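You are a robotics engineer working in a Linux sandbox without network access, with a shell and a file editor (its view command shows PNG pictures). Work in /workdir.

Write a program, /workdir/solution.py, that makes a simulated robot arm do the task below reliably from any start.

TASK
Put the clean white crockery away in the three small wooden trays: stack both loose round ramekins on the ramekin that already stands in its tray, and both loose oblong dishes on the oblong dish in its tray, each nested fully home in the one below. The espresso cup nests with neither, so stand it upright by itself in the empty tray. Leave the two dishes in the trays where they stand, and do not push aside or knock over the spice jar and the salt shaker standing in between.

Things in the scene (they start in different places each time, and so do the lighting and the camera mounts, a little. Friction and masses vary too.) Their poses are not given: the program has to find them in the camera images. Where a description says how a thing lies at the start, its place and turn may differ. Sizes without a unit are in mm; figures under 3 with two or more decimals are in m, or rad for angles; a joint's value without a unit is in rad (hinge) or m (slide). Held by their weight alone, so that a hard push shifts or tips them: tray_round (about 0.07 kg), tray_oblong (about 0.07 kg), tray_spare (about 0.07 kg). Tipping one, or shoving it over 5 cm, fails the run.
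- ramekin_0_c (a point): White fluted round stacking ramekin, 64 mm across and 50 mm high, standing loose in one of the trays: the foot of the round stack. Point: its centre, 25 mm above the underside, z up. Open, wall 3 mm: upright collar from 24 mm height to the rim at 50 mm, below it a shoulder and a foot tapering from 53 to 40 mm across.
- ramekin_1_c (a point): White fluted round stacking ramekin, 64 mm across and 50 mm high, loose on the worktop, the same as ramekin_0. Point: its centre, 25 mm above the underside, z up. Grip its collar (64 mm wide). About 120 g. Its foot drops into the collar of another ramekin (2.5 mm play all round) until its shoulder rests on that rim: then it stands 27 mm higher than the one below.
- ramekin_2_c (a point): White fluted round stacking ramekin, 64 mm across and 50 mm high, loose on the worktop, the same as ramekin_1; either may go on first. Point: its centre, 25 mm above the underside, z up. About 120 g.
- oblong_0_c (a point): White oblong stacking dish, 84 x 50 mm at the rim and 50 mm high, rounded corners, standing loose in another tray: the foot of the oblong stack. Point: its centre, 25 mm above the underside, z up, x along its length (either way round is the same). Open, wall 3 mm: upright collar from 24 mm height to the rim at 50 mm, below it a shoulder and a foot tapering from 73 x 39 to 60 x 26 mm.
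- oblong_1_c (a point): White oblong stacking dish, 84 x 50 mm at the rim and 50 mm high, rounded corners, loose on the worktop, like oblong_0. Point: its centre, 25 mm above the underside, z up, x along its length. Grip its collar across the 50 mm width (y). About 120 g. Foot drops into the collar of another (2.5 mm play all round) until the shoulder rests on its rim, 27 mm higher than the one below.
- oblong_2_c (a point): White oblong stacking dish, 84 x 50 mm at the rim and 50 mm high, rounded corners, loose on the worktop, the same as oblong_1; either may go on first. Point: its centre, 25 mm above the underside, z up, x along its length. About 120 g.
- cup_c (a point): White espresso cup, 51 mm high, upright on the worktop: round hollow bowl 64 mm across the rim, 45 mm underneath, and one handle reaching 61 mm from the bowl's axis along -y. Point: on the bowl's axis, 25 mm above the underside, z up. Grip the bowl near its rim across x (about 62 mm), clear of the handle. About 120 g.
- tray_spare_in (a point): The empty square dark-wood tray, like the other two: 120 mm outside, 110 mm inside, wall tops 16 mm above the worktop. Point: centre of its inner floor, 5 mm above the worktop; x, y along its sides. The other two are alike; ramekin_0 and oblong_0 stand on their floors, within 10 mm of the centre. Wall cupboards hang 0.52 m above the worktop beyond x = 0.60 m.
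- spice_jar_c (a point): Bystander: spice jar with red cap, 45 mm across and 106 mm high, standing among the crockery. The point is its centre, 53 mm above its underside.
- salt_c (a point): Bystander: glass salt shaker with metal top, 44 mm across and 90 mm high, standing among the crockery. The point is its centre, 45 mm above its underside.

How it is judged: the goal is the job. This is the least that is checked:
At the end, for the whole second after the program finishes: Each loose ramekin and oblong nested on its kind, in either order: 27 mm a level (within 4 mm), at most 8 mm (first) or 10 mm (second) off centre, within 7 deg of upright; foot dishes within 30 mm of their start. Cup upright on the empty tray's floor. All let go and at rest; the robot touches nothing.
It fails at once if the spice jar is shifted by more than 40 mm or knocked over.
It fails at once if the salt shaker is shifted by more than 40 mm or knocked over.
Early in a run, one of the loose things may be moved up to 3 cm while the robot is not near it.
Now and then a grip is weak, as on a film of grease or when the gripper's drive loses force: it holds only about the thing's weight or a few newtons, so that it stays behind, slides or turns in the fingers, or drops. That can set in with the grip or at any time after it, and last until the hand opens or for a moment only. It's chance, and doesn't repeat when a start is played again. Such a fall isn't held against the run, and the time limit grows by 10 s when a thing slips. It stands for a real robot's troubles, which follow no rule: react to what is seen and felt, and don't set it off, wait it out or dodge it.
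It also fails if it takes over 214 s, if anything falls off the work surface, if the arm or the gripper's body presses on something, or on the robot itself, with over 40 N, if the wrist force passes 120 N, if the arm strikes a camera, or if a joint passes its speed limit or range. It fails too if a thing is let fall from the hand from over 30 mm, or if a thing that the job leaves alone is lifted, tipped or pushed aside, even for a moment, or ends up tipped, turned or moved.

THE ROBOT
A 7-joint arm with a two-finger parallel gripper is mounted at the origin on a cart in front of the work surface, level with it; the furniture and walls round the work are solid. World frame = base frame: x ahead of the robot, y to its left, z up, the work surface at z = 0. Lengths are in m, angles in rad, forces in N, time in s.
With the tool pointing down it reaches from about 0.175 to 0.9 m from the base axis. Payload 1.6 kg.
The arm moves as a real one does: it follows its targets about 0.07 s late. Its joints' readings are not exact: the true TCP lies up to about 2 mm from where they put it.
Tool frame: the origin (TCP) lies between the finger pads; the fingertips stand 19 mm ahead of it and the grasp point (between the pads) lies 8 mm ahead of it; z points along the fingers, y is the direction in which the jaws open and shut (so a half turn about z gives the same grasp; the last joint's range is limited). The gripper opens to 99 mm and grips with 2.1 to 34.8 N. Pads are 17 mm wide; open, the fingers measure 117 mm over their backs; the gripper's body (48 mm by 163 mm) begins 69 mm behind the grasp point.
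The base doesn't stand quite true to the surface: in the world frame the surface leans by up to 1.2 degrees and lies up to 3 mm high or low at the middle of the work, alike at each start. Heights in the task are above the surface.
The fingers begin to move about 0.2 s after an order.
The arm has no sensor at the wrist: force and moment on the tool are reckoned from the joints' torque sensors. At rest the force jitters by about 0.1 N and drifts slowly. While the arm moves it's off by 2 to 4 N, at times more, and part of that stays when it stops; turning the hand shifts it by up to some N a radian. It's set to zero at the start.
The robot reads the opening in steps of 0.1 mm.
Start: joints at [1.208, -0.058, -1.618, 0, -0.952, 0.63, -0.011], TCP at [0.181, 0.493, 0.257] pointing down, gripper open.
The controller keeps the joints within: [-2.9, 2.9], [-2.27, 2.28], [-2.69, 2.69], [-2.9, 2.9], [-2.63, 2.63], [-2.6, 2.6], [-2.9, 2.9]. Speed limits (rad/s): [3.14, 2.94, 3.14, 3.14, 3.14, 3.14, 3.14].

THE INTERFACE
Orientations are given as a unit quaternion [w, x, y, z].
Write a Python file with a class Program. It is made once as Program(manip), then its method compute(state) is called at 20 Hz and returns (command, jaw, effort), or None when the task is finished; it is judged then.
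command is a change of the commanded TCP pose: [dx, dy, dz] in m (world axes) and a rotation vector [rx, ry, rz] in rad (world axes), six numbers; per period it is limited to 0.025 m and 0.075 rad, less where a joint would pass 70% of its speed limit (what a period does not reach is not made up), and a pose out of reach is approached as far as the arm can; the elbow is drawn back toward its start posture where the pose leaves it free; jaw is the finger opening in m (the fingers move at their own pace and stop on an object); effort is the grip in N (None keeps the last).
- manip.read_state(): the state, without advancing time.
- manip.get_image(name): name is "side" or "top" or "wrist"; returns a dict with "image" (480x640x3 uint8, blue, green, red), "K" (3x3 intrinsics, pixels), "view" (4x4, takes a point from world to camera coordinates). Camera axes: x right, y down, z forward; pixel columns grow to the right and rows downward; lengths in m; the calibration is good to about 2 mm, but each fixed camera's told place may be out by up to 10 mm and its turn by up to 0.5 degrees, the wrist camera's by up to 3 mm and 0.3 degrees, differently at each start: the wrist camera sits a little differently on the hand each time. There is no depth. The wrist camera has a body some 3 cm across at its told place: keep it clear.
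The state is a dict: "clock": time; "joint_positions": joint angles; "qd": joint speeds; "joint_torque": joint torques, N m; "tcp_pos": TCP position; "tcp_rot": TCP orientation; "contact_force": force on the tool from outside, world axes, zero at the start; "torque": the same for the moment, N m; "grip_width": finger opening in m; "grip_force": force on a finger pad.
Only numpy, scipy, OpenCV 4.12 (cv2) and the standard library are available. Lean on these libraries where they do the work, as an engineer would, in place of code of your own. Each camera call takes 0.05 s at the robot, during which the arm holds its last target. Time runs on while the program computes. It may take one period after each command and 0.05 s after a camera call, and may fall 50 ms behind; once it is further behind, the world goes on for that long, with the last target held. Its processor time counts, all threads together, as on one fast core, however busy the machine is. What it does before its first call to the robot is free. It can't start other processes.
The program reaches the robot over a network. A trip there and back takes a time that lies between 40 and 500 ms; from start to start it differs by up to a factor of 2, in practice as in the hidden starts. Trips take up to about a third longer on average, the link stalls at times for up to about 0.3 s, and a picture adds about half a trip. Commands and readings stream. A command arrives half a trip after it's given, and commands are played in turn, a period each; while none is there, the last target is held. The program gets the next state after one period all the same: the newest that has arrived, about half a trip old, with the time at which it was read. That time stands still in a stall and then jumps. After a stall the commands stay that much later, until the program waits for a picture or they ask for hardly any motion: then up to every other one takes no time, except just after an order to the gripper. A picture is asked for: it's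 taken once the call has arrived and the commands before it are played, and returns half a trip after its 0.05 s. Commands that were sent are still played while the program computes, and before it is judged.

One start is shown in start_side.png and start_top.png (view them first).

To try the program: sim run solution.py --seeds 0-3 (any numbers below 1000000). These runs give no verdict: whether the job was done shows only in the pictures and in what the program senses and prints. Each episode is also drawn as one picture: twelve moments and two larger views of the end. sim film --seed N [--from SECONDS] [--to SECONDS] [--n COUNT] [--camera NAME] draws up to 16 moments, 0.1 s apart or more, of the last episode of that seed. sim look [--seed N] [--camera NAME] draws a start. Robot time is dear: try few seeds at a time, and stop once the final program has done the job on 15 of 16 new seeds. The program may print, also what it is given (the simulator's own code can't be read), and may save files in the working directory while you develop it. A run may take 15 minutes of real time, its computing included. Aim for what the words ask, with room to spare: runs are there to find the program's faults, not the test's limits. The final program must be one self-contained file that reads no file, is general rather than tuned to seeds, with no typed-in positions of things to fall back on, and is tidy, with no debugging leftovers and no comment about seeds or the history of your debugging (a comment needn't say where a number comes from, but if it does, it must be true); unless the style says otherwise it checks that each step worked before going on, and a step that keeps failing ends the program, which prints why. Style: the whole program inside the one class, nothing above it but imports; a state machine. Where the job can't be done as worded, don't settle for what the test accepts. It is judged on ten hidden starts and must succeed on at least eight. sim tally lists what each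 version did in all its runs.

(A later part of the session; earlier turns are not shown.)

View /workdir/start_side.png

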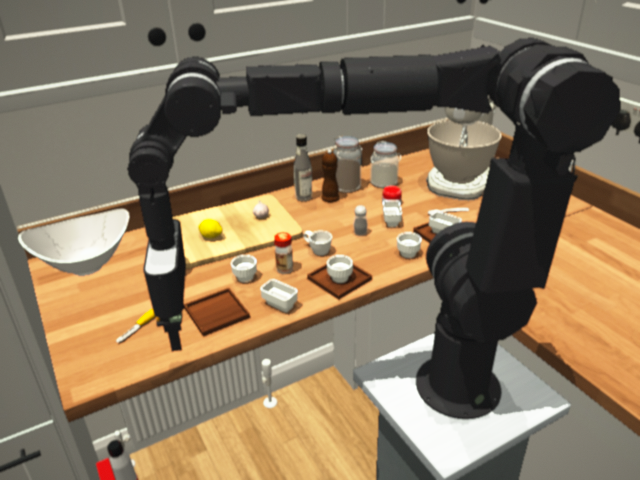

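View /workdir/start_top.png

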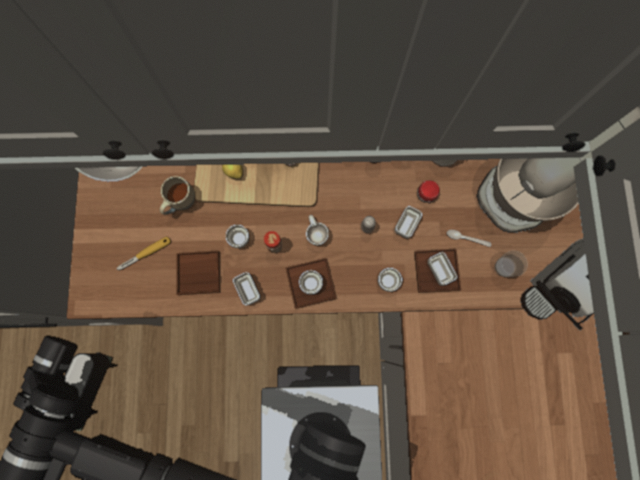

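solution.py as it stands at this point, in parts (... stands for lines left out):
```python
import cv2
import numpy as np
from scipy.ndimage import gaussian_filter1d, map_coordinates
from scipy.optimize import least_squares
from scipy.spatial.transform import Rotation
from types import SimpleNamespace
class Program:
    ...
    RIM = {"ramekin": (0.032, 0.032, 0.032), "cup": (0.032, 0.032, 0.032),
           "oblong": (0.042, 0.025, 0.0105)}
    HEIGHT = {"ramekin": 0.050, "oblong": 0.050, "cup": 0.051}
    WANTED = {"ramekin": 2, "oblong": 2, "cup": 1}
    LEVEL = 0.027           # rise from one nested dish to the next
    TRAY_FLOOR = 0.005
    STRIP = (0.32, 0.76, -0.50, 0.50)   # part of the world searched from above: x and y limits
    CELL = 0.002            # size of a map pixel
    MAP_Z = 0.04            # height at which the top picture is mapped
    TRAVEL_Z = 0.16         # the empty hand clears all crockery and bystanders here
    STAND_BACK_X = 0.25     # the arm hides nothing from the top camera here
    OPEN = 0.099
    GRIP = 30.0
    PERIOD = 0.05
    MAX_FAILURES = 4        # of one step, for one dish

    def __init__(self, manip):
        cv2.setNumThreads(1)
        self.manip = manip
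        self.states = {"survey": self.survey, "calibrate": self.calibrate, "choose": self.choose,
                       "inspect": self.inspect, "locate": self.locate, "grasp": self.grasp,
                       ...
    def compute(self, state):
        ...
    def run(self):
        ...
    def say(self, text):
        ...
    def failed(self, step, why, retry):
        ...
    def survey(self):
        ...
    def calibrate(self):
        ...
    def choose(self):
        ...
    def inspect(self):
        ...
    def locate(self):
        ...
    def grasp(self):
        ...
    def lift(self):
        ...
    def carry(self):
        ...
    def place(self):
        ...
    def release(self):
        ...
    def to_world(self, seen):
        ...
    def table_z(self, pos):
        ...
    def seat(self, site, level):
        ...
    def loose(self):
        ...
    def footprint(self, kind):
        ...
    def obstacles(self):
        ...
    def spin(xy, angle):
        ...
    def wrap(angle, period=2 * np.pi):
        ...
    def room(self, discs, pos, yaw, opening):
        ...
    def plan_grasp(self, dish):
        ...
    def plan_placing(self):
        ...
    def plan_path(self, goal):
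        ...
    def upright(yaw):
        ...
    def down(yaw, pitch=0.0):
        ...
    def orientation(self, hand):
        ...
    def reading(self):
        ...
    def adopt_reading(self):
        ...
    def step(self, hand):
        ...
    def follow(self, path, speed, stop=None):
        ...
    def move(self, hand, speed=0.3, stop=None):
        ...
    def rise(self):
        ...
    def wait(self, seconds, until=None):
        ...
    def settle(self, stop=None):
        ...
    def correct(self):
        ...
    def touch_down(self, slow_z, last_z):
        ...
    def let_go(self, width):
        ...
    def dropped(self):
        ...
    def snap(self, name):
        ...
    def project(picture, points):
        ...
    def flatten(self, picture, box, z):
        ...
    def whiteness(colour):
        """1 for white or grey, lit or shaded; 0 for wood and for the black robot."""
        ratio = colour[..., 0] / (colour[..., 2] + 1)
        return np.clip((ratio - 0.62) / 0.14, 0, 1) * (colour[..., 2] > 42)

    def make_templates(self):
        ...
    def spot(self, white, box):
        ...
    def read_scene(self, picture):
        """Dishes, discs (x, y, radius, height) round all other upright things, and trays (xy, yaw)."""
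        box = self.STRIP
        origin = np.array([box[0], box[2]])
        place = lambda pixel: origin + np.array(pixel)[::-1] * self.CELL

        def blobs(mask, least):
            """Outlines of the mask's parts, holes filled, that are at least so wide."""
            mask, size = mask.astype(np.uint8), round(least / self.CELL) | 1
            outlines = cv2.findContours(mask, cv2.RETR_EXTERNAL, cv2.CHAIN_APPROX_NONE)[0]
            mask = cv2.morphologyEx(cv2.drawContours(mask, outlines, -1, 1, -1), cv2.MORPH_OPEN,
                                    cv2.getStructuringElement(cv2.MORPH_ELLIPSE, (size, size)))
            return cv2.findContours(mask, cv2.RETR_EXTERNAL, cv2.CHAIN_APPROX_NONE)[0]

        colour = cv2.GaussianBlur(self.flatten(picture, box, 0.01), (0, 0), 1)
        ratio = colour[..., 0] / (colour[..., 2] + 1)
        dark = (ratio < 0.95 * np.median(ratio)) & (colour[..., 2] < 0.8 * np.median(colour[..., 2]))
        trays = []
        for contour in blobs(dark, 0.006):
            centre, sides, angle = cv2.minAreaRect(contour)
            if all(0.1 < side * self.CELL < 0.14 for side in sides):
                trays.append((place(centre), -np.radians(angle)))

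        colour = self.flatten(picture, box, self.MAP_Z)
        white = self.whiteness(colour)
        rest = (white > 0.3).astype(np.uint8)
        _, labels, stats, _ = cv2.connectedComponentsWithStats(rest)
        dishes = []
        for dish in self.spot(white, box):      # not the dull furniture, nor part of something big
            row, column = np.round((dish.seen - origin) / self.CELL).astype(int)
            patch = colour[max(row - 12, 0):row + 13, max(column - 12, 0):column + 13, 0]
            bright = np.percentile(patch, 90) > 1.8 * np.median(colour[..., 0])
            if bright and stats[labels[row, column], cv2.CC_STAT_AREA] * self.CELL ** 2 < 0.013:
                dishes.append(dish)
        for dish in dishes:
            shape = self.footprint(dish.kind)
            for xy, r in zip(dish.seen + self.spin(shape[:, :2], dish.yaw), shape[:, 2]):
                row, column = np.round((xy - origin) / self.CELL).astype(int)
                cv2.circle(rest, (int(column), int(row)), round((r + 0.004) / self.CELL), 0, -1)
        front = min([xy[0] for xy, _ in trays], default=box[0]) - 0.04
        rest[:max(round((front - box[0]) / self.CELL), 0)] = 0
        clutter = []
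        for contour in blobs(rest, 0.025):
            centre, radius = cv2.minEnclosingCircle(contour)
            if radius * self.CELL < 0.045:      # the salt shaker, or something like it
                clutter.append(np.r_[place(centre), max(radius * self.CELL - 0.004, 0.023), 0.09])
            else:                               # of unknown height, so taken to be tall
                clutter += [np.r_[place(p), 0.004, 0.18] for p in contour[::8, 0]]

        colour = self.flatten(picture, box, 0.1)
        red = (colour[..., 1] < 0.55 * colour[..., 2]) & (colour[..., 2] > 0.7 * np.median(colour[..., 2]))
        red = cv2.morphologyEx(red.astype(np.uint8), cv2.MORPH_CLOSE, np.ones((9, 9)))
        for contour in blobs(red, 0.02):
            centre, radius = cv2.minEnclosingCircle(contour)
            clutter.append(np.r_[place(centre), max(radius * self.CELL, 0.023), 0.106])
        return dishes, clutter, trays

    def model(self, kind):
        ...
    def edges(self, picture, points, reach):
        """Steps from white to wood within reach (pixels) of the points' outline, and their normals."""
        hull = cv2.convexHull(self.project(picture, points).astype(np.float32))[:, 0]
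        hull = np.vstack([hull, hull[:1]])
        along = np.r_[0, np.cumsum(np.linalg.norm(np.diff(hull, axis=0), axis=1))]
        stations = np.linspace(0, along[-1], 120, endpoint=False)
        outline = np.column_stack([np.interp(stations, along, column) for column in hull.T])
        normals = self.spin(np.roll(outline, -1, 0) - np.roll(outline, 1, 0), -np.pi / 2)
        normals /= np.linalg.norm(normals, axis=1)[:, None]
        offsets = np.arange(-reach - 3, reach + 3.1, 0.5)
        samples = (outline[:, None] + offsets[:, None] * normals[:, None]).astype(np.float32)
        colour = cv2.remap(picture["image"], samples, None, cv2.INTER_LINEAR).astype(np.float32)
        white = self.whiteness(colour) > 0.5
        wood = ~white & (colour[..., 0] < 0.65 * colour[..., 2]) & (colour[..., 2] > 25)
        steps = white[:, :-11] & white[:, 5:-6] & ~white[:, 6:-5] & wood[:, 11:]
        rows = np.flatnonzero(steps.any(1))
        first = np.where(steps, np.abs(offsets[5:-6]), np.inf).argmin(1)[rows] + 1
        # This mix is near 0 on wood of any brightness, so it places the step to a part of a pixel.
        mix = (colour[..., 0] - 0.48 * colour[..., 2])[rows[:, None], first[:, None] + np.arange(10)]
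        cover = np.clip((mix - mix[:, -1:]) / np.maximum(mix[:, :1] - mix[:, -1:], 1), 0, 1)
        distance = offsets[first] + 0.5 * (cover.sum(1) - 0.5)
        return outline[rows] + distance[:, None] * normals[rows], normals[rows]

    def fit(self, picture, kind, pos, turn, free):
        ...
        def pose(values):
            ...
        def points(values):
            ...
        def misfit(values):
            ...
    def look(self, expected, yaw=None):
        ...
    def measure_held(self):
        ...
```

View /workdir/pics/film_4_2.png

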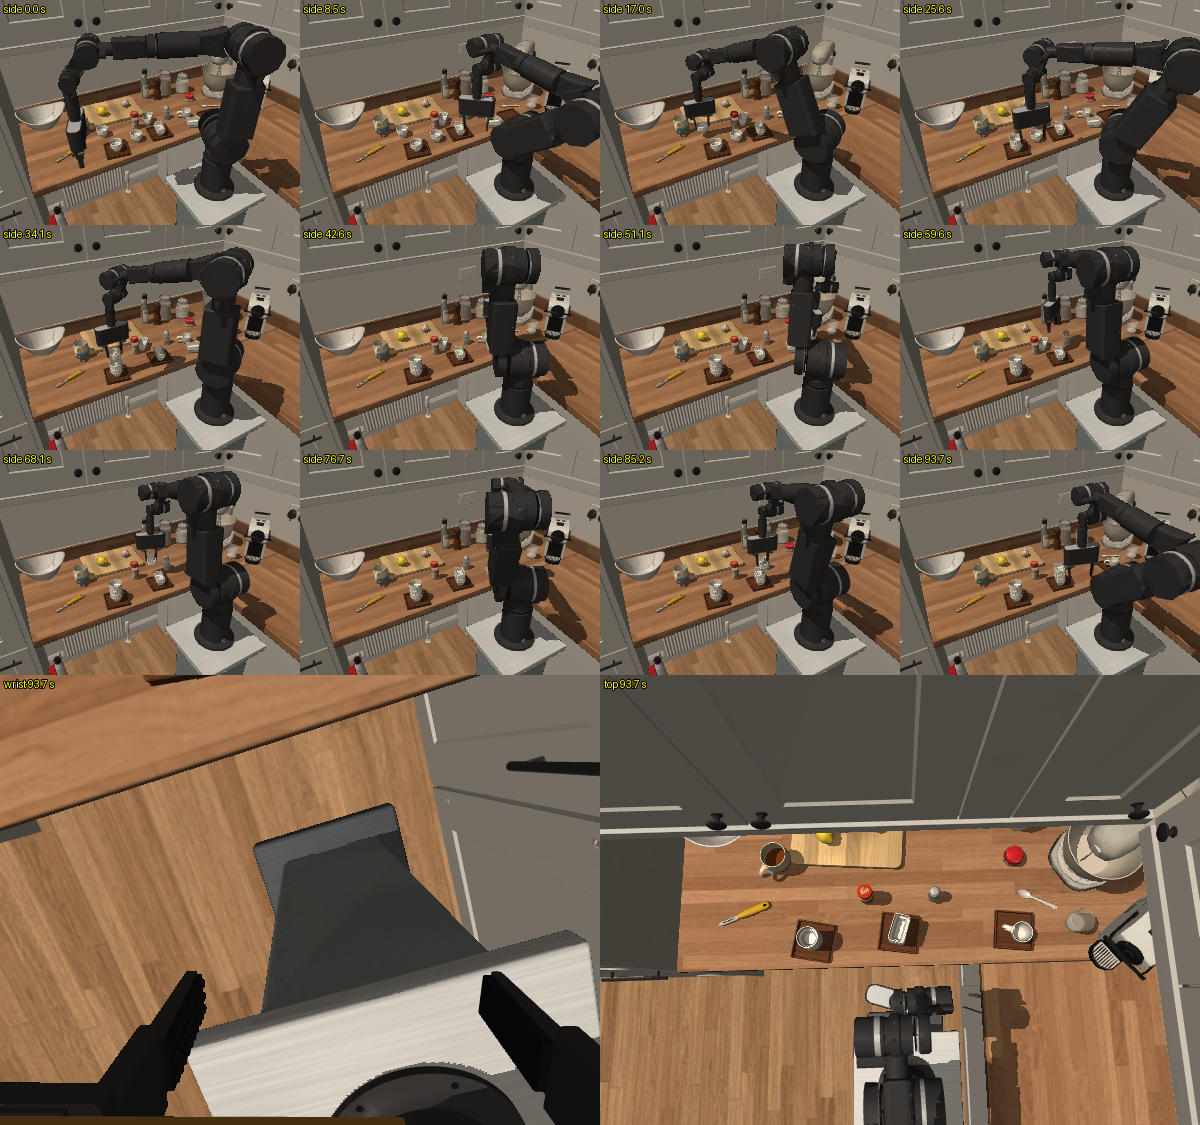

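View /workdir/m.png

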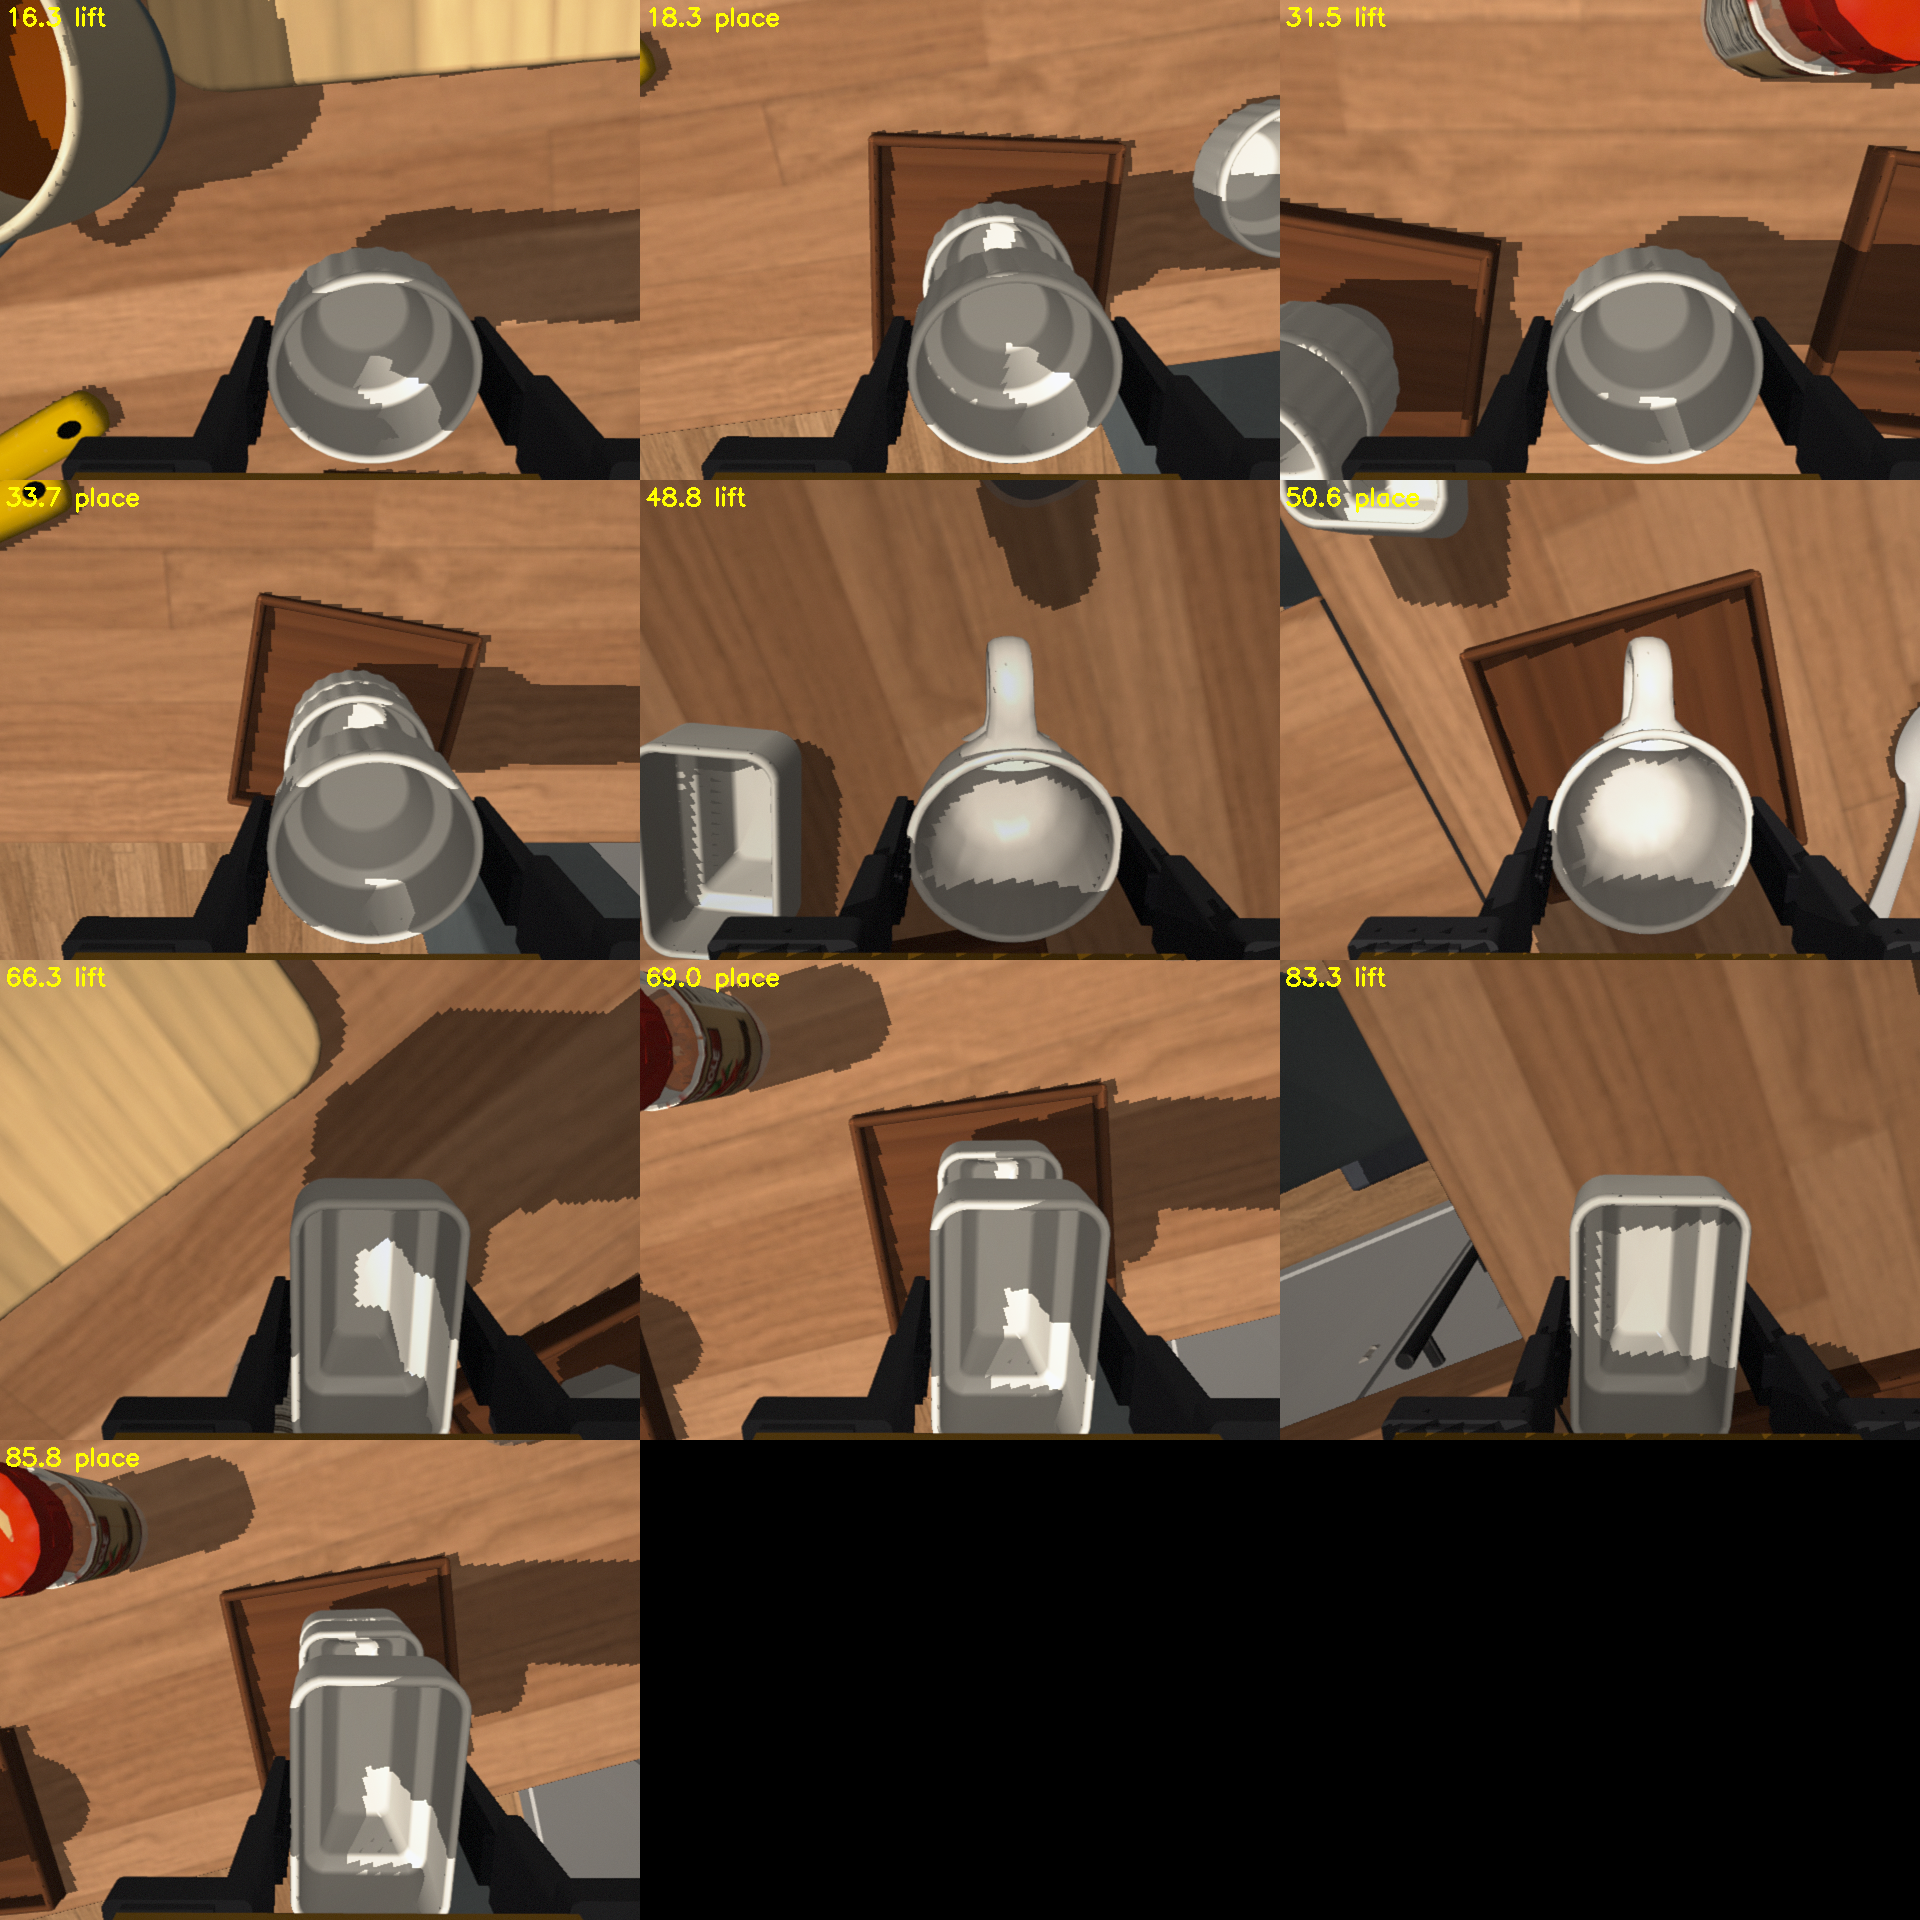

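```bash
cd /workdir; cat > lg.py <<'E'
import sys,pickle,numpy as np,glob
np.set_printoptions(precision=4,suppress=True,linewidth=170)
fn=sys.argv[1] if sys.argv[1]!='last' else sorted(glob.glob('d/r_*'))[-1]
ims,log=pickle.load(open(fn,'rb'))
for st,h,j,n in log[::int(sys.argv[4]) if len(sys.argv)>4 else 1]:
    if float(sys.argv[2])<=st['clock']<=float(sys.argv[3]): print(f"{st['clock']:.2f} {n:8s}",h[:3],st['tcp_pos'],st['contact_force'].round(1),f"{j:.3f} {st['grip_width']:.4f} {st['grip_force']:.1f}")
q=np.array([l[0]['joint_positions'] for l in log]);print(q.min(0),q.max(0))
E
python3 lg.py last 19.5 22 2; python3 lg.py last 46.5 53 2
cat > t6.py <<'E'
import pickle,glob,cv2,numpy as np
from solution import Program, Rotation
p=Program(None)
ims,log=pickle.load(open(sorted(glob.glob('d/r_*'))[0],'rb'))
o=[]
for im in ims:
    if im['state']!='lift':continue
    p.now=im['st'];tcp,tool=p.reading();k=im['kind']
    turn=tool*Rotation.from_euler('y',np.pi);P=tcp+tool.apply(im['held'].offset)+turn.apply(p.model(k))
    I=cv2.resize(im['image'],None,fx=3,fy=3,interpolation=cv2.INTER_CUBIC)
    for u in p.project(im,P): cv2.circle(I,tuple(((u+.5)*3).astype(int)),1,(255,0,0),-1)
    for u in p.edges(im,P,10)[0]: cv2.circle(I,tuple(((u+.5)*3).astype(int)),2,(0,255,0),-1)
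    o.append(I[600:,720:1530])
cv2.imwrite('m.png',np.vstack([np.hstack(o[1:3]),np.hstack(o[3:5])]))
E
python3 t6.py
```

View /workdir/m.png

```text
19.50 place    [0.4346 0.2788 0.0862] [0.4349 0.2793 0.1015] [-0.7 -0.6 -1.8] 0.000 0.0635 30.0
19.60 place    [0.4346 0.2788 0.0856] [0.4346 0.2791 0.0975] [-2.4 -0.9 -0.7] 0.000 0.0635 30.0
19.70 place    [0.4346 0.2788 0.0855] [0.4346 0.2791 0.0941] [-1.9 -1.7 -1.2] 0.000 0.0635 30.0
19.81 place    [0.4346 0.2788 0.085 ] [0.4347 0.2792 0.0907] [-1.  -1.  -1.6] 0.000 0.0635 30.0
19.90 place    [0.4346 0.2788 0.0844] [0.4346 0.2792 0.0879] [-1.  -0.6 -2.3] 0.000 0.0635 30.0
20.00 place    [0.4346 0.2788 0.0837] [0.4344 0.279  0.0859] [-0.7 -0.5 -3. ] 0.000 0.0635 30.0
20.11 place    [0.4346 0.2788 0.0831] [0.4346 0.2791 0.0856] [-1.4 -0.9 -2.8] 0.000 0.0635 30.0
20.21 place    [0.4346 0.2788 0.0824] [0.4349 0.2793 0.0855] [-1.5 -0.9 -2.8] 0.000 0.0635 30.0
20.31 place    [0.4346 0.2788 0.0818] [0.4349 0.2793 0.0849] [-1.6 -0.9 -2.6] 0.000 0.0635 30.0
20.40 place    [0.4346 0.2788 0.0812] [0.4348 0.2792 0.0841] [-1.3 -1.1 -2.8] 0.000 0.0635 30.0
20.50 place    [0.4346 0.2788 0.0805] [0.4347 0.2792 0.0833] [-1.  -1.1 -2.4] 0.000 0.0635 30.0
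20.60 place    [0.4346 0.2788 0.0799] [0.4347 0.2792 0.0827] [-1.1 -1.3 -2.6] 0.000 0.0635 30.0
20.70 place    [0.4346 0.2788 0.0792] [0.4348 0.2792 0.0823] [-2.  -1.9  3.6] 0.000 0.0635 30.0
20.80 place    [0.4346 0.2788 0.0791] [0.4348 0.2793 0.0823] [-2.9 -2.5  6.5] 0.000 0.0635 30.0
20.91 place    [0.4346 0.2788 0.0808] [0.4349 0.2793 0.0822] [-4.  -3.3 11.5] 0.000 0.0635 30.0
21.01 place    [0.4346 0.2788 0.0826] [0.435  0.2793 0.0821] [-4.8 -3.7 15.5] 0.000 0.0635 30.0
21.10 release  [0.4346 0.2788 0.0828] [0.435  0.2793 0.0821] [-5.2 -3.8 18.1] 0.083 0.0635 30.0
21.21 release  [0.4346 0.2788 0.0828] [0.4349 0.2793 0.0822] [-4.4 -3.3 12.7] 0.083 0.0635 30.0
21.30 release  [0.4346 0.2788 0.0828] [0.4351 0.2794 0.0825] [-1.3 -0.9 -2.4] 0.083 0.0635 30.0
21.41 release  [0.4346 0.2788 0.0828] [0.4351 0.2794 0.0828] [-0.9 -0.8 -3. ] 0.083 0.0635 30.0
21.51 release  [0.4346 0.2788 0.0828] [0.4349 0.2793 0.0828] [-1.  -0.8 -2.5] 0.083 0.0635 30.0
21.61 release  [0.4346 0.2788 0.0828] [0.4348 0.2793 0.0828] [-1.  -1.  -1.1] 0.083 0.0709 0.0
21.70 inspect  [0.4346 0.2788 0.085 ] [0.4348 0.2793 0.083 ] [-0.8 -1.  -0.6] 0.083 0.0816 0.0
21.80 inspect  [0.4346 0.2788 0.0946] [0.4348 0.2792 0.0831] [-0.9 -1.  -0.7] 0.083 0.0833 0.0
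21.90 inspect  [0.4346 0.2788 0.1114] [0.4347 0.2792 0.0832] [-0.8 -1.3 -0.8] 0.083 0.0835 0.0
[-1.0328 -0.8308 -2.2755 -0.0329 -1.2906  0.3315 -1.8787] [ 1.2077  0.4544 -1.4151  0.0016 -0.7008  0.6298  1.4603]
46.52 grasp    [ 0.5185 -0.213   0.0464] [ 0.5183 -0.2125  0.0624] [ 0.8 -1.  -0.3] 0.091 0.0910 0.0
46.62 grasp    [ 0.5185 -0.213   0.0464] [ 0.5186 -0.2126  0.055 ] [-0.2 -0.2 -0.9] 0.091 0.0910 0.0
46.73 grasp    [ 0.5185 -0.213   0.0464] [ 0.5183 -0.2125  0.0488] [-0.7  0.1 -0.6] 0.091 0.0910 0.0
46.82 grasp    [ 0.5185 -0.213   0.0464] [ 0.5179 -0.2124  0.046 ] [ 0.1 -0.6 -0.3] 0.000 0.0910 0.0
46.92 grasp    [ 0.5185 -0.213   0.0464] [ 0.5182 -0.2125  0.0461] [ 0.6 -1.   0.3] 0.000 0.0910 0.0
47.02 grasp    [ 0.5185 -0.213   0.0464] [ 0.5184 -0.2126  0.0466] [ 0.6 -1.2  0.1] 0.000 0.0910 0.0
47.12 grasp    [ 0.5185 -0.213   0.0464] [ 0.5185 -0.2126  0.0468] [ 0.4 -1.3 -0.2] 0.000 0.0910 0.0
47.23 grasp    [ 0.5185 -0.213   0.0464] [ 0.5186 -0.2127  0.0469] [ 0.1 -1.1 -0.2] 0.000 0.0910 0.0
47.33 grasp    [ 0.5185 -0.213   0.0464] [ 0.5188 -0.2127  0.047 ] [ 0.4 -1.5  0. ] 0.000 0.0783 0.0
47.42 grasp    [ 0.5185 -0.213   0.0464] [ 0.5189 -0.2128  0.0471] [ 0.5 -1.8  0.3] 0.000 0.0614 30.0
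47.52 grasp    [ 0.5185 -0.213   0.0464] [ 0.5189 -0.2128  0.0471] [ 0.2 -1.6  0. ] 0.000 0.0614 30.0
47.62 lift     [ 0.5185 -0.213   0.0475] [ 0.5189 -0.2128  0.0471] [ 0.5 -1.6 -0.1] 0.000 0.0614 30.0
47.73 lift     [ 0.5185 -0.213   0.0519] [ 0.5189 -0.2128  0.0471] [ 0.7 -1.6 -0.5] 0.000 0.0614 30.0
47.83 lift     [ 0.5185 -0.213   0.058 ] [ 0.5189 -0.2128  0.0471] [ 0.7 -1.6 -0.3] 0.000 0.0614 30.0
47.92 lift     [ 0.5185 -0.213   0.0635] [ 0.5186 -0.2127  0.0471] [ 0.9 -0.9 -1.3] 0.000 0.0614 30.0
48.01 lift     [ 0.5185 -0.213   0.0662] [ 0.5179 -0.2124  0.0488] [ 1.2 -0.9 -2. ] 0.000 0.0614 30.0
48.12 lift     [ 0.5185 -0.213   0.0664] [ 0.5182 -0.2125  0.0557] [ 1.1 -0.5 -2.4] 0.000 0.0614 30.0
48.23 lift     [ 0.5185 -0.213   0.0664] [ 0.5191 -0.2129  0.0629] [ 0.9 -0.9 -2.3] 0.000 0.0614 30.0
48.32 lift     [ 0.5185 -0.213   0.0664] [ 0.5195 -0.2131  0.0673] [ 0.4 -0.2 -1.7] 0.000 0.0614 30.0
48.81 carry    [ 0.5185 -0.213   0.0687] [ 0.5187 -0.2127  0.0669] [ 0.6 -1.2 -1.4] 0.000 0.0614 30.0
48.91 carry    [ 0.5185 -0.213   0.0743] [ 0.5187 -0.2127  0.0668] [ 0.5 -0.9 -1.4] 0.000 0.0614 30.0
49.00 carry    [ 0.5184 -0.2134  0.0747] [ 0.5187 -0.2127  0.0668] [ 0.4 -1.  -1.3] 0.000 0.0617 14.8
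49.09 carry    [ 0.5165 -0.2196  0.0747] [ 0.5182 -0.2125  0.0669] [ 0.3 -0.8 -2.2] 0.000 0.0614 30.0
49.20 carry    [ 0.5111 -0.2341  0.0747] [ 0.5171 -0.212   0.071 ] [-0.3 -0.7 -2.7] 0.000 0.0614 30.0
49.30 carry    [ 0.5014 -0.2535  0.0747] [ 0.5191 -0.2129  0.0758] [ 0.1  0.  -1.7] 0.000 0.0614 30.0
49.41 carry    [ 0.4894 -0.2731  0.0747] [ 0.5179 -0.2164  0.0762] [ 1.  -0.9 -2.7] 0.000 0.0614 30.0
49.50 carry    [ 0.4767 -0.2922  0.0747] [ 0.5137 -0.2267  0.0755] [ 0.6  0.2 -1.3] 0.000 0.0614 30.0
49.61 carry    [ 0.4644 -0.3117  0.0747] [ 0.5046 -0.2468  0.0749] [ 0.7  1.1 -1.9] 0.000 0.0614 30.0
49.70 carry    [ 0.4542 -0.3309  0.0747] [ 0.4943 -0.2658  0.0749] [ 1.3  0.7 -1.6] 0.000 0.0614 30.0
49.81 carry    [ 0.4482 -0.3451  0.0747] [ 0.4805 -0.287   0.075 ] [ 0.8  0.5 -1.4] 0.000 0.0614 30.0
49.91 carry    [ 0.4461 -0.3512  0.0747] [ 0.4678 -0.3062  0.0752] [ 1.  -0.7 -2. ] 0.000 0.0614 30.0
50.00 place    [ 0.4459 -0.3516  0.0747] [ 0.4569 -0.3237  0.0753] [-0.1 -0.6 -1.5] 0.000 0.0614 30.0
50.11 place    [ 0.4459 -0.3516  0.0747] [ 0.4485 -0.3418  0.0753] [ 0.2 -0.9 -1. ] 0.000 0.0614 30.0
50.21 place    [ 0.4459 -0.3516  0.0747] [ 0.4458 -0.3508  0.0749] [ 0.7 -1.2 -1.6] 0.000 0.0614 30.0
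50.68 place    [ 0.4459 -0.3516  0.0747] [ 0.4464 -0.3509  0.0753] [ 0.5 -0.  -1.1] 0.000 0.0614 30.0
50.78 place    [ 0.4459 -0.3516  0.0741] [ 0.4463 -0.3509  0.0753] [ 0.6  0.  -1.1] 0.000 0.0614 30.0
50.88 place    [ 0.4459 -0.3516  0.0717] [ 0.4463 -0.3509  0.0753] [ 0.6  0.  -1.2] 0.000 0.0614 30.0
50.98 place    [ 0.4459 -0.3516  0.0685] [ 0.4463 -0.3509  0.0753] [ 0.6  0.1 -1.1] 0.000 0.0614 30.0
51.08 place    [ 0.4459 -0.3516  0.0652] [ 0.4463 -0.351   0.0752] [ 0.4  0.4 -1. ] 0.000 0.0614 30.0
51.18 place    [ 0.4459 -0.3516  0.0618] [ 0.4466 -0.3512  0.074 ] [ 0.2  0.9 -1.3] 0.000 0.0614 30.0
51.27 place    [ 0.4459 -0.3516  0.0585] [ 0.4465 -0.3511  0.0709] [ 0.4  0.3 -2.7] 0.000 0.0614 30.0
51.38 place    [ 0.4459 -0.3516  0.0555] [ 0.4461 -0.3508  0.0665] [ 1.2 -0.2 -1.9] 0.000 0.0614 30.0
51.48 place    [ 0.4459 -0.3516  0.054 ] [ 0.4461 -0.3508  0.0629] [ 1.3 -1.4 -0. ] 0.000 0.0614 30.0
51.58 place    [ 0.4459 -0.3516  0.0539] [ 0.4462 -0.3509  0.0597] [ 1.2 -0.8 -0.9] 0.000 0.0614 30.0
51.67 place    [ 0.4459 -0.3516  0.0547] [ 0.4461 -0.3515  0.0588] [-5.   0.6 22.8] 0.000 0.0614 30.0
51.77 place    [ 0.4459 -0.3516  0.0575] [ 0.4461 -0.3518  0.0587] [-7.3  1.2 28.9] 0.000 0.0614 30.0
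51.88 place    [ 0.4459 -0.3516  0.0593] [ 0.4461 -0.3518  0.0587] [-7.4  1.5 28.7] 0.000 0.0614 30.0
51.98 release  [ 0.4459 -0.3516  0.0595] [ 0.4461 -0.3518  0.0587] [-7.   1.7 26.3] 0.081 0.0614 30.0
52.08 release  [ 0.4459 -0.3516  0.0595] [ 0.4463 -0.3518  0.059 ] [-0.9  1.5  7.7] 0.081 0.0614 30.0
52.18 release  [ 0.4459 -0.3516  0.0595] [ 0.4467 -0.352   0.0596] [ 1.2 -0.2 -0.9] 0.081 0.0614 30.0
52.27 release  [ 0.4459 -0.3516  0.0595] [ 0.4463 -0.3517  0.0596] [ 1.3 -0.5 -0.8] 0.081 0.0614 30.0
52.38 release  [ 0.4459 -0.3516  0.0595] [ 0.4462 -0.3514  0.0595] [ 1.1 -0.7 -0.7] 0.081 0.0614 30.0
52.48 release  [ 0.4459 -0.3516  0.0595] [ 0.4461 -0.3512  0.0595] [ 0.8 -0.5  0.3] 0.081 0.0723 0.0
52.58 inspect  [ 0.4459 -0.3516  0.0617] [ 0.4461 -0.3511  0.0596] [ 0.8 -0.5  0.2] 0.081 0.0803 0.0
52.68 inspect  [ 0.4459 -0.3516  0.0717] [ 0.4461 -0.3511  0.0597] [ 0.7 -0.6  0.1] 0.081 0.0813 0.0
52.78 inspect  [ 0.4459 -0.3516  0.0891] [ 0.4461 -0.3511  0.0597] [ 0.7 -0.8 -0. ] 0.081 0.0814 0.0
52.87 inspect  [ 0.4459 -0.3516  0.1097] [ 0.4457 -0.3508  0.0601] [ 0.6 -1.  -0.2] 0.081 0.0814 0.0
52.98 inspect  [ 0.4459 -0.3516  0.1304] [ 0.4446 -0.35    0.0665] [ 0.2 -0.9 -1.3] 0.081 0.0814 0.0
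[-1.0328 -0.8308 -2.2755 -0.0329 -1.2906  0.3315 -1.8787] [ 1.2077  0.4544 -1.4151  0.0016 -0.7008  0.6298  1.4603]
```

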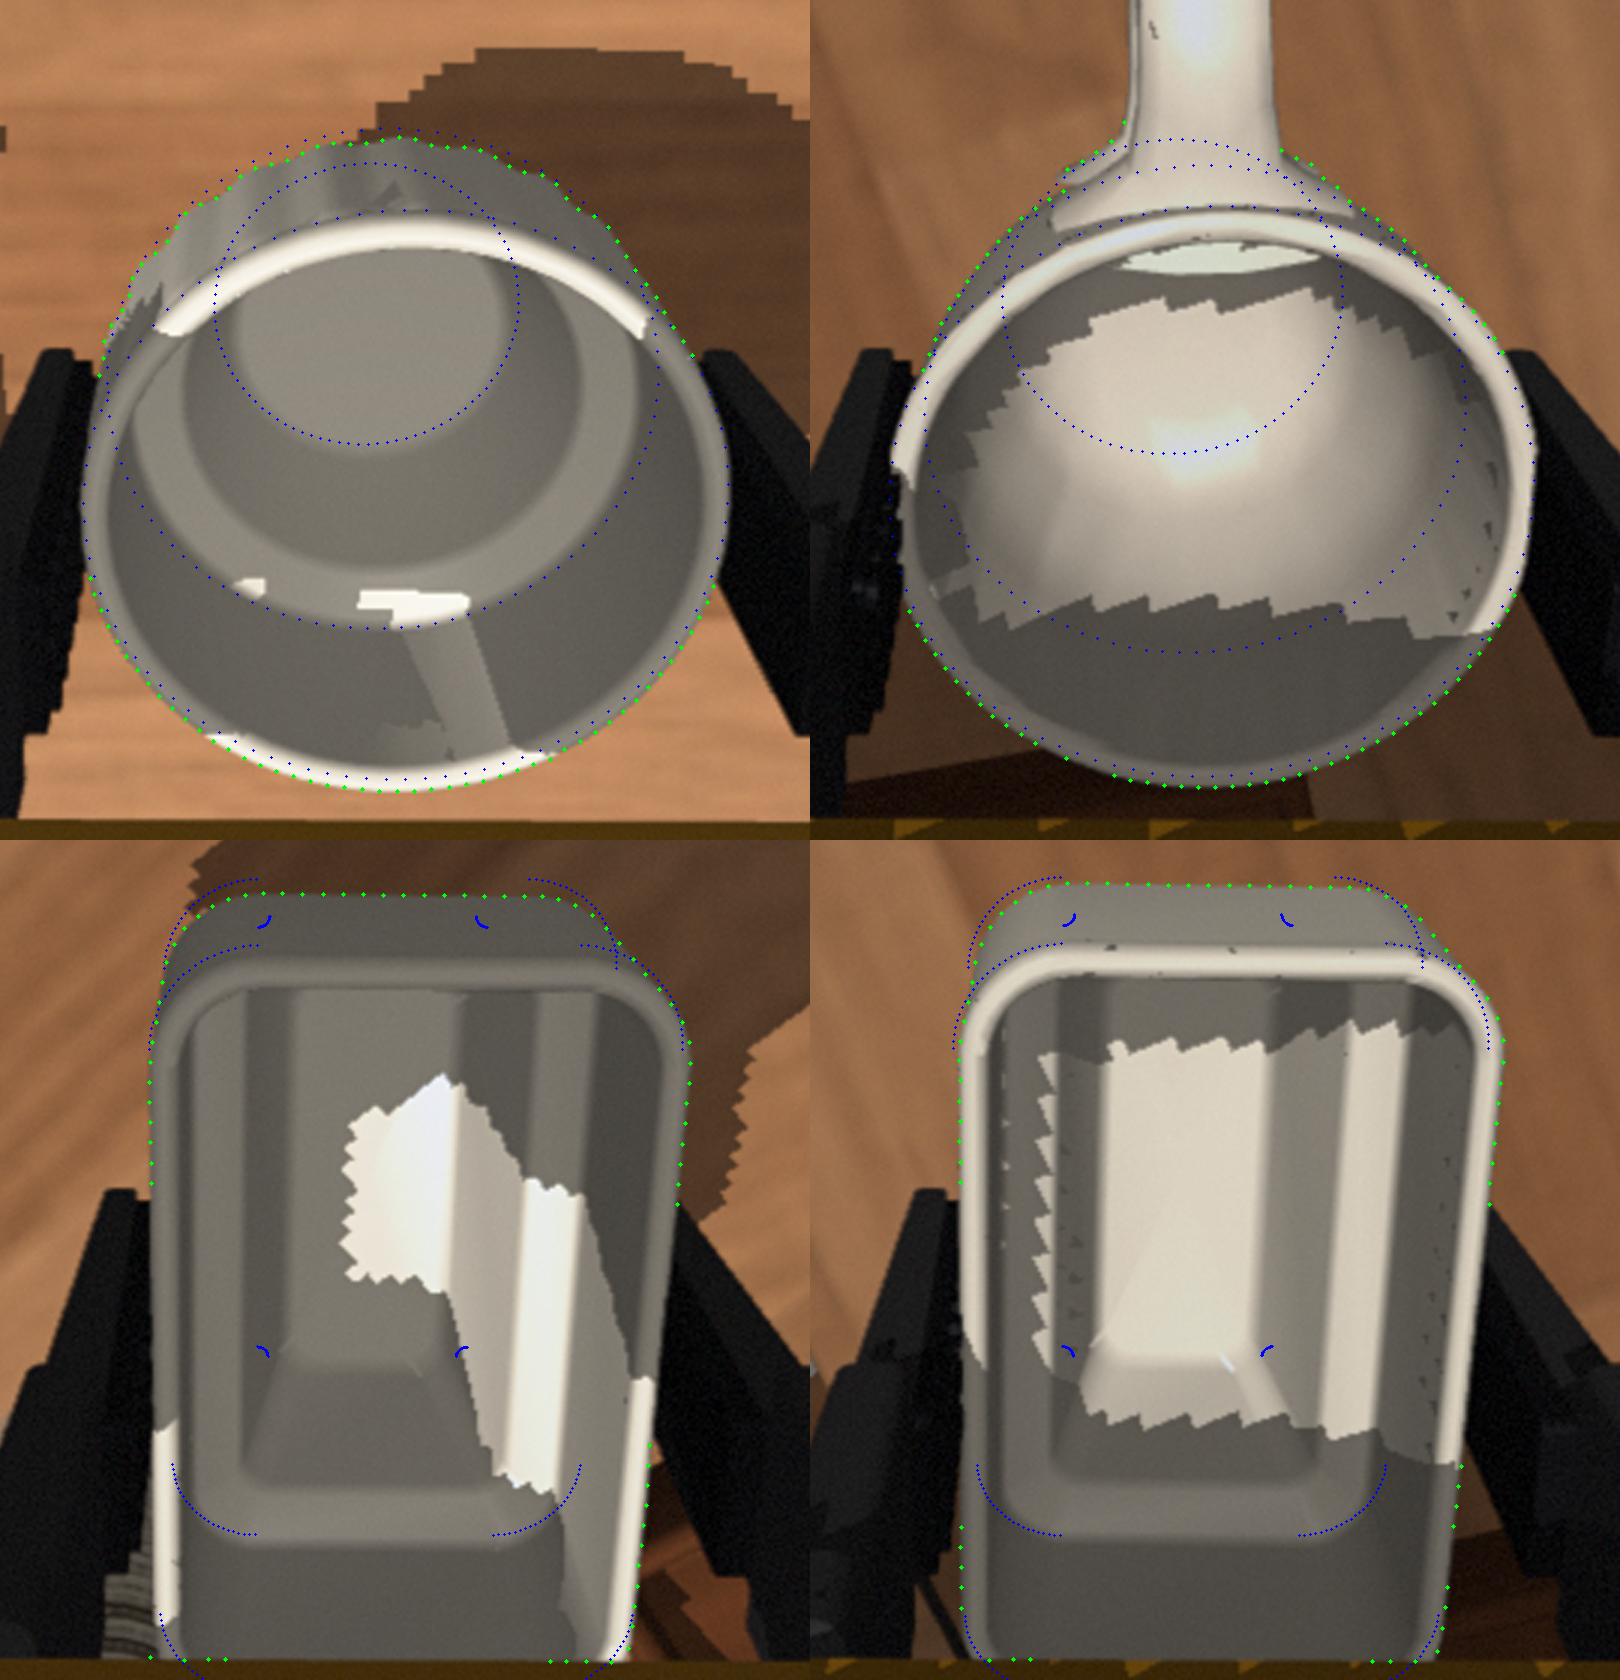

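```bash
cd /workdir; python3 - <<'E'
s=open('solution.py').read()
s=s.replace('''        wood = ~white & (colour[..., 0] < 0.65 * colour[..., 2]) & (colour[..., 2] > 25)
''','''        ratio = colour[..., 0] / (colour[..., 2] + 1)
        wood = (ratio > 0.25) & (ratio < 0.65) & (colour[..., 2] > 25) & (samples[..., 1] < self.LAST_ROW)
''')
s=s.replace('''    PERIOD = 0.05
''','''    LAST_ROW = 463          # below it the wrist camera sees the gripper's body
    PERIOD = 0.05
''')
open('solution.py','w').write(s)
E
cat > t6.py <<'E'
import pickle,glob,cv2,numpy as np
from solution import Program, Rotation
np.set_printoptions(precision=2,suppress=True,linewidth=170)
p=Program(None)
ims,log=pickle.load(open(sorted(glob.glob('d/r_*'))[0],'rb'))
for rim in ((.042,.025,.0105),(.042,.025,.010),(.042,.0252,.010),(.0418,.025,.010),(.0418,.025,.011),(.042,.0248,.011)):
  p.RIM['oblong']=rim; print(rim)
  for t,pos,yaw in ((7,[0.4532,0.0107,0.0521],2.87),(59.7,[0.5919,0.0446,0.0484],2.44),(74.1,[0.4526,0.0107,0.0794],2.84),(77.3,[0.4145,-0.1975,0.0448],1.18),(90.8,[0.4532,0.0104,0.1072],2.82)):
    im=min(ims,key=lambda i:abs(i['t']-t)); r=p.fit(im,'oblong',np.array(pos),p.upright(yaw),[0,1,2,5])
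    E,N=p.edges(im,r[0]+r[1].apply(p.model('oblong')),3); res=np.sum(E*N,1)-(p.project(im,r[0]+r[1].apply(p.model('oblong')))@N.T).max(0)
    print('  ',r[0]*1000,r[1].as_rotvec()[2].round(3),r[2],res.std().round(2))
  if rim[2]==.0105: print(res)
p.RIM['oblong']=(.042,.025,.0105)
for im in ims:
    if im['state'] not in('lift','place'):continue
    p.now=im['st'];tcp,tool=p.reading();k=im['kind']
    turn=tool*Rotation.from_euler('y',np.pi)
    pos,rot,sh=p.fit(im,k,tcp+tool.apply(im['held'].offset),turn,[0,1,2,4,5] if k=='oblong' else [0,1,2,4])
    print(k,tool.inv().apply(pos-tcp)*1000,np.degrees((turn.inv()*rot).as_rotvec()),sh)
E
python3 t6.py
```

```text
(0.042, 0.025, 0.0105)
   [453.26  10.69  52.84] 2.875 0.9916666666666667 0.22
   [591.91  44.62  48.39] 2.438 0.9666666666666667 0.45
   [452.65  10.62  79.82] 2.851 1.0 0.3
   [ 414.49 -197.56   45.23] 1.17 0.975 0.41
   [453.18  10.31 107.54] 2.827 1.0 0.17
[-0.48  0.3   0.22  0.01 -0.09  0.02  0.01 -0.18 -0.16 -0.18 -0.24 -0.08 -0.08 -0.04 -0.05 -0.07 -0.03 -0.03  0.01  0.01  0.13  0.11  0.11  0.05  0.16  0.06  0.24  0.26
  0.33  0.27  0.25  0.28  0.28  0.35  0.36  0.48  0.47  0.43  0.48  0.22  0.21  0.03 -0.22  0.03 -0.12 -0.07 -0.16 -0.03  0.19  0.54  0.16 -0.19 -0.1  -0.04 -0.   -0.05
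  0.04  0.06  0.06  0.15  0.16  0.46  0.14  0.09  0.01  0.05  0.08  0.06  0.06  0.13  0.18  0.11  0.04  0.21  0.04  0.06  0.19  0.14  0.06  0.1   0.07  0.06  0.18  0.09
  0.14  0.12  0.05  0.12  0.18  0.13 -0.04  0.13  0.17  0.34  0.58  0.19  0.2   0.56  0.24 -0.08  0.05 -0.1  -0.16 -0.07 -0.16 -0.08  0.01 -0.04  0.16  0.07  0.12  0.1
  0.01  0.08  0.13  0.09  0.16 -0.01  0.14  0.12]
(0.042, 0.025, 0.01)
   [453.19  10.71  52.21] 2.878 1.0 0.26
   [591.9   44.62  48.04] 2.435 0.975 0.41
   [452.6   10.6   79.48] 2.855 1.0 0.23
   [ 414.44 -197.53   44.77] 1.168 1.0 0.37
   [453.16  10.32 107.25] 2.83 1.0 0.24
(0.042, 0.0252, 0.01)
   [453.17  10.72  51.91] 2.874 1.0 0.39
   [591.9  44.6  48.4] 2.44 0.8333333333333334 0.64
   [452.56  10.62  79.11] 2.848 1.0 0.52
   [ 414.42 -197.53   44.6 ] 1.175 0.8583333333333333 0.65
   [453.13  10.35 106.72] 2.821 0.9916666666666667 0.54
(0.0418, 0.025, 0.01)
   [453.33  10.65  53.27] 2.877 1.0 0.3
   [591.94  44.64  48.7 ] 2.438 0.9583333333333334 0.57
   [452.7   10.59  80.24] 2.851 1.0 0.38
   [ 414.56 -197.55   45.93] 1.173 0.9083333333333333 0.56
   [453.26  10.31 107.9 ] 2.825 1.0 0.36
(0.0418, 0.025, 0.011)
   [453.43  10.63  54.12] 2.871 0.9916666666666667 0.36
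   [591.98  44.65  49.19] 2.44 0.9333333333333333 0.59
   [452.81  10.61  81.03] 2.844 0.9666666666666667 0.59
   [ 414.66 -197.58   46.77] 1.179 0.85 0.74
   [453.32  10.29 108.52] 2.82 0.9833333333333333 0.46
(0.042, 0.0248, 0.011)
   [453.36  10.64  53.75] 2.878 0.9916666666666667 0.27
   [591.99  44.68  49.04] 2.433 0.975 0.26
   [452.74  10.58  80.8 ] 2.855 1.0 0.34
   [ 414.58 -197.57   45.97] 1.167 1.0 0.31
   [453.27  10.28 108.34] 2.822 0.9916666666666667 0.52
ramekin [ 0.97  0.2  -0.85] [-0.    0.99  0.  ] 0.55
ramekin [ 0.23 -0.01 -1.33] [-0.    1.03 -0.  ] 0.38333333333333336
ramekin [ 0.39  0.03 -1.15] [-0.    1.14 -0.  ] 0.5666666666666667
ramekin [ 0.81  0.35 -1.34] [ 0.   -0.01  0.  ] 0.3
cup [-0.93  0.05 -2.99] [ 0.   -0.75 -0.  ] 0.475
cup [-3.56  1.64  5.95] [ 0.   17.47  0.  ] 0.4666666666666667
oblong [ 0.88  0.03 -2.81] [-0.    0.81 -0.32] 0.4166666666666667
oblong [ 1.09 -0.09 -2.31] [ 0.    0.56 -0.3 ] 0.3333333333333333
oblong [ 0.03 -0.56 -2.81] [-0.    0.99 -0.34] 0.425
oblong [ 0.26  0.22 -1.94] [ 0.   -0.14 -0.74] 0.31666666666666665
```

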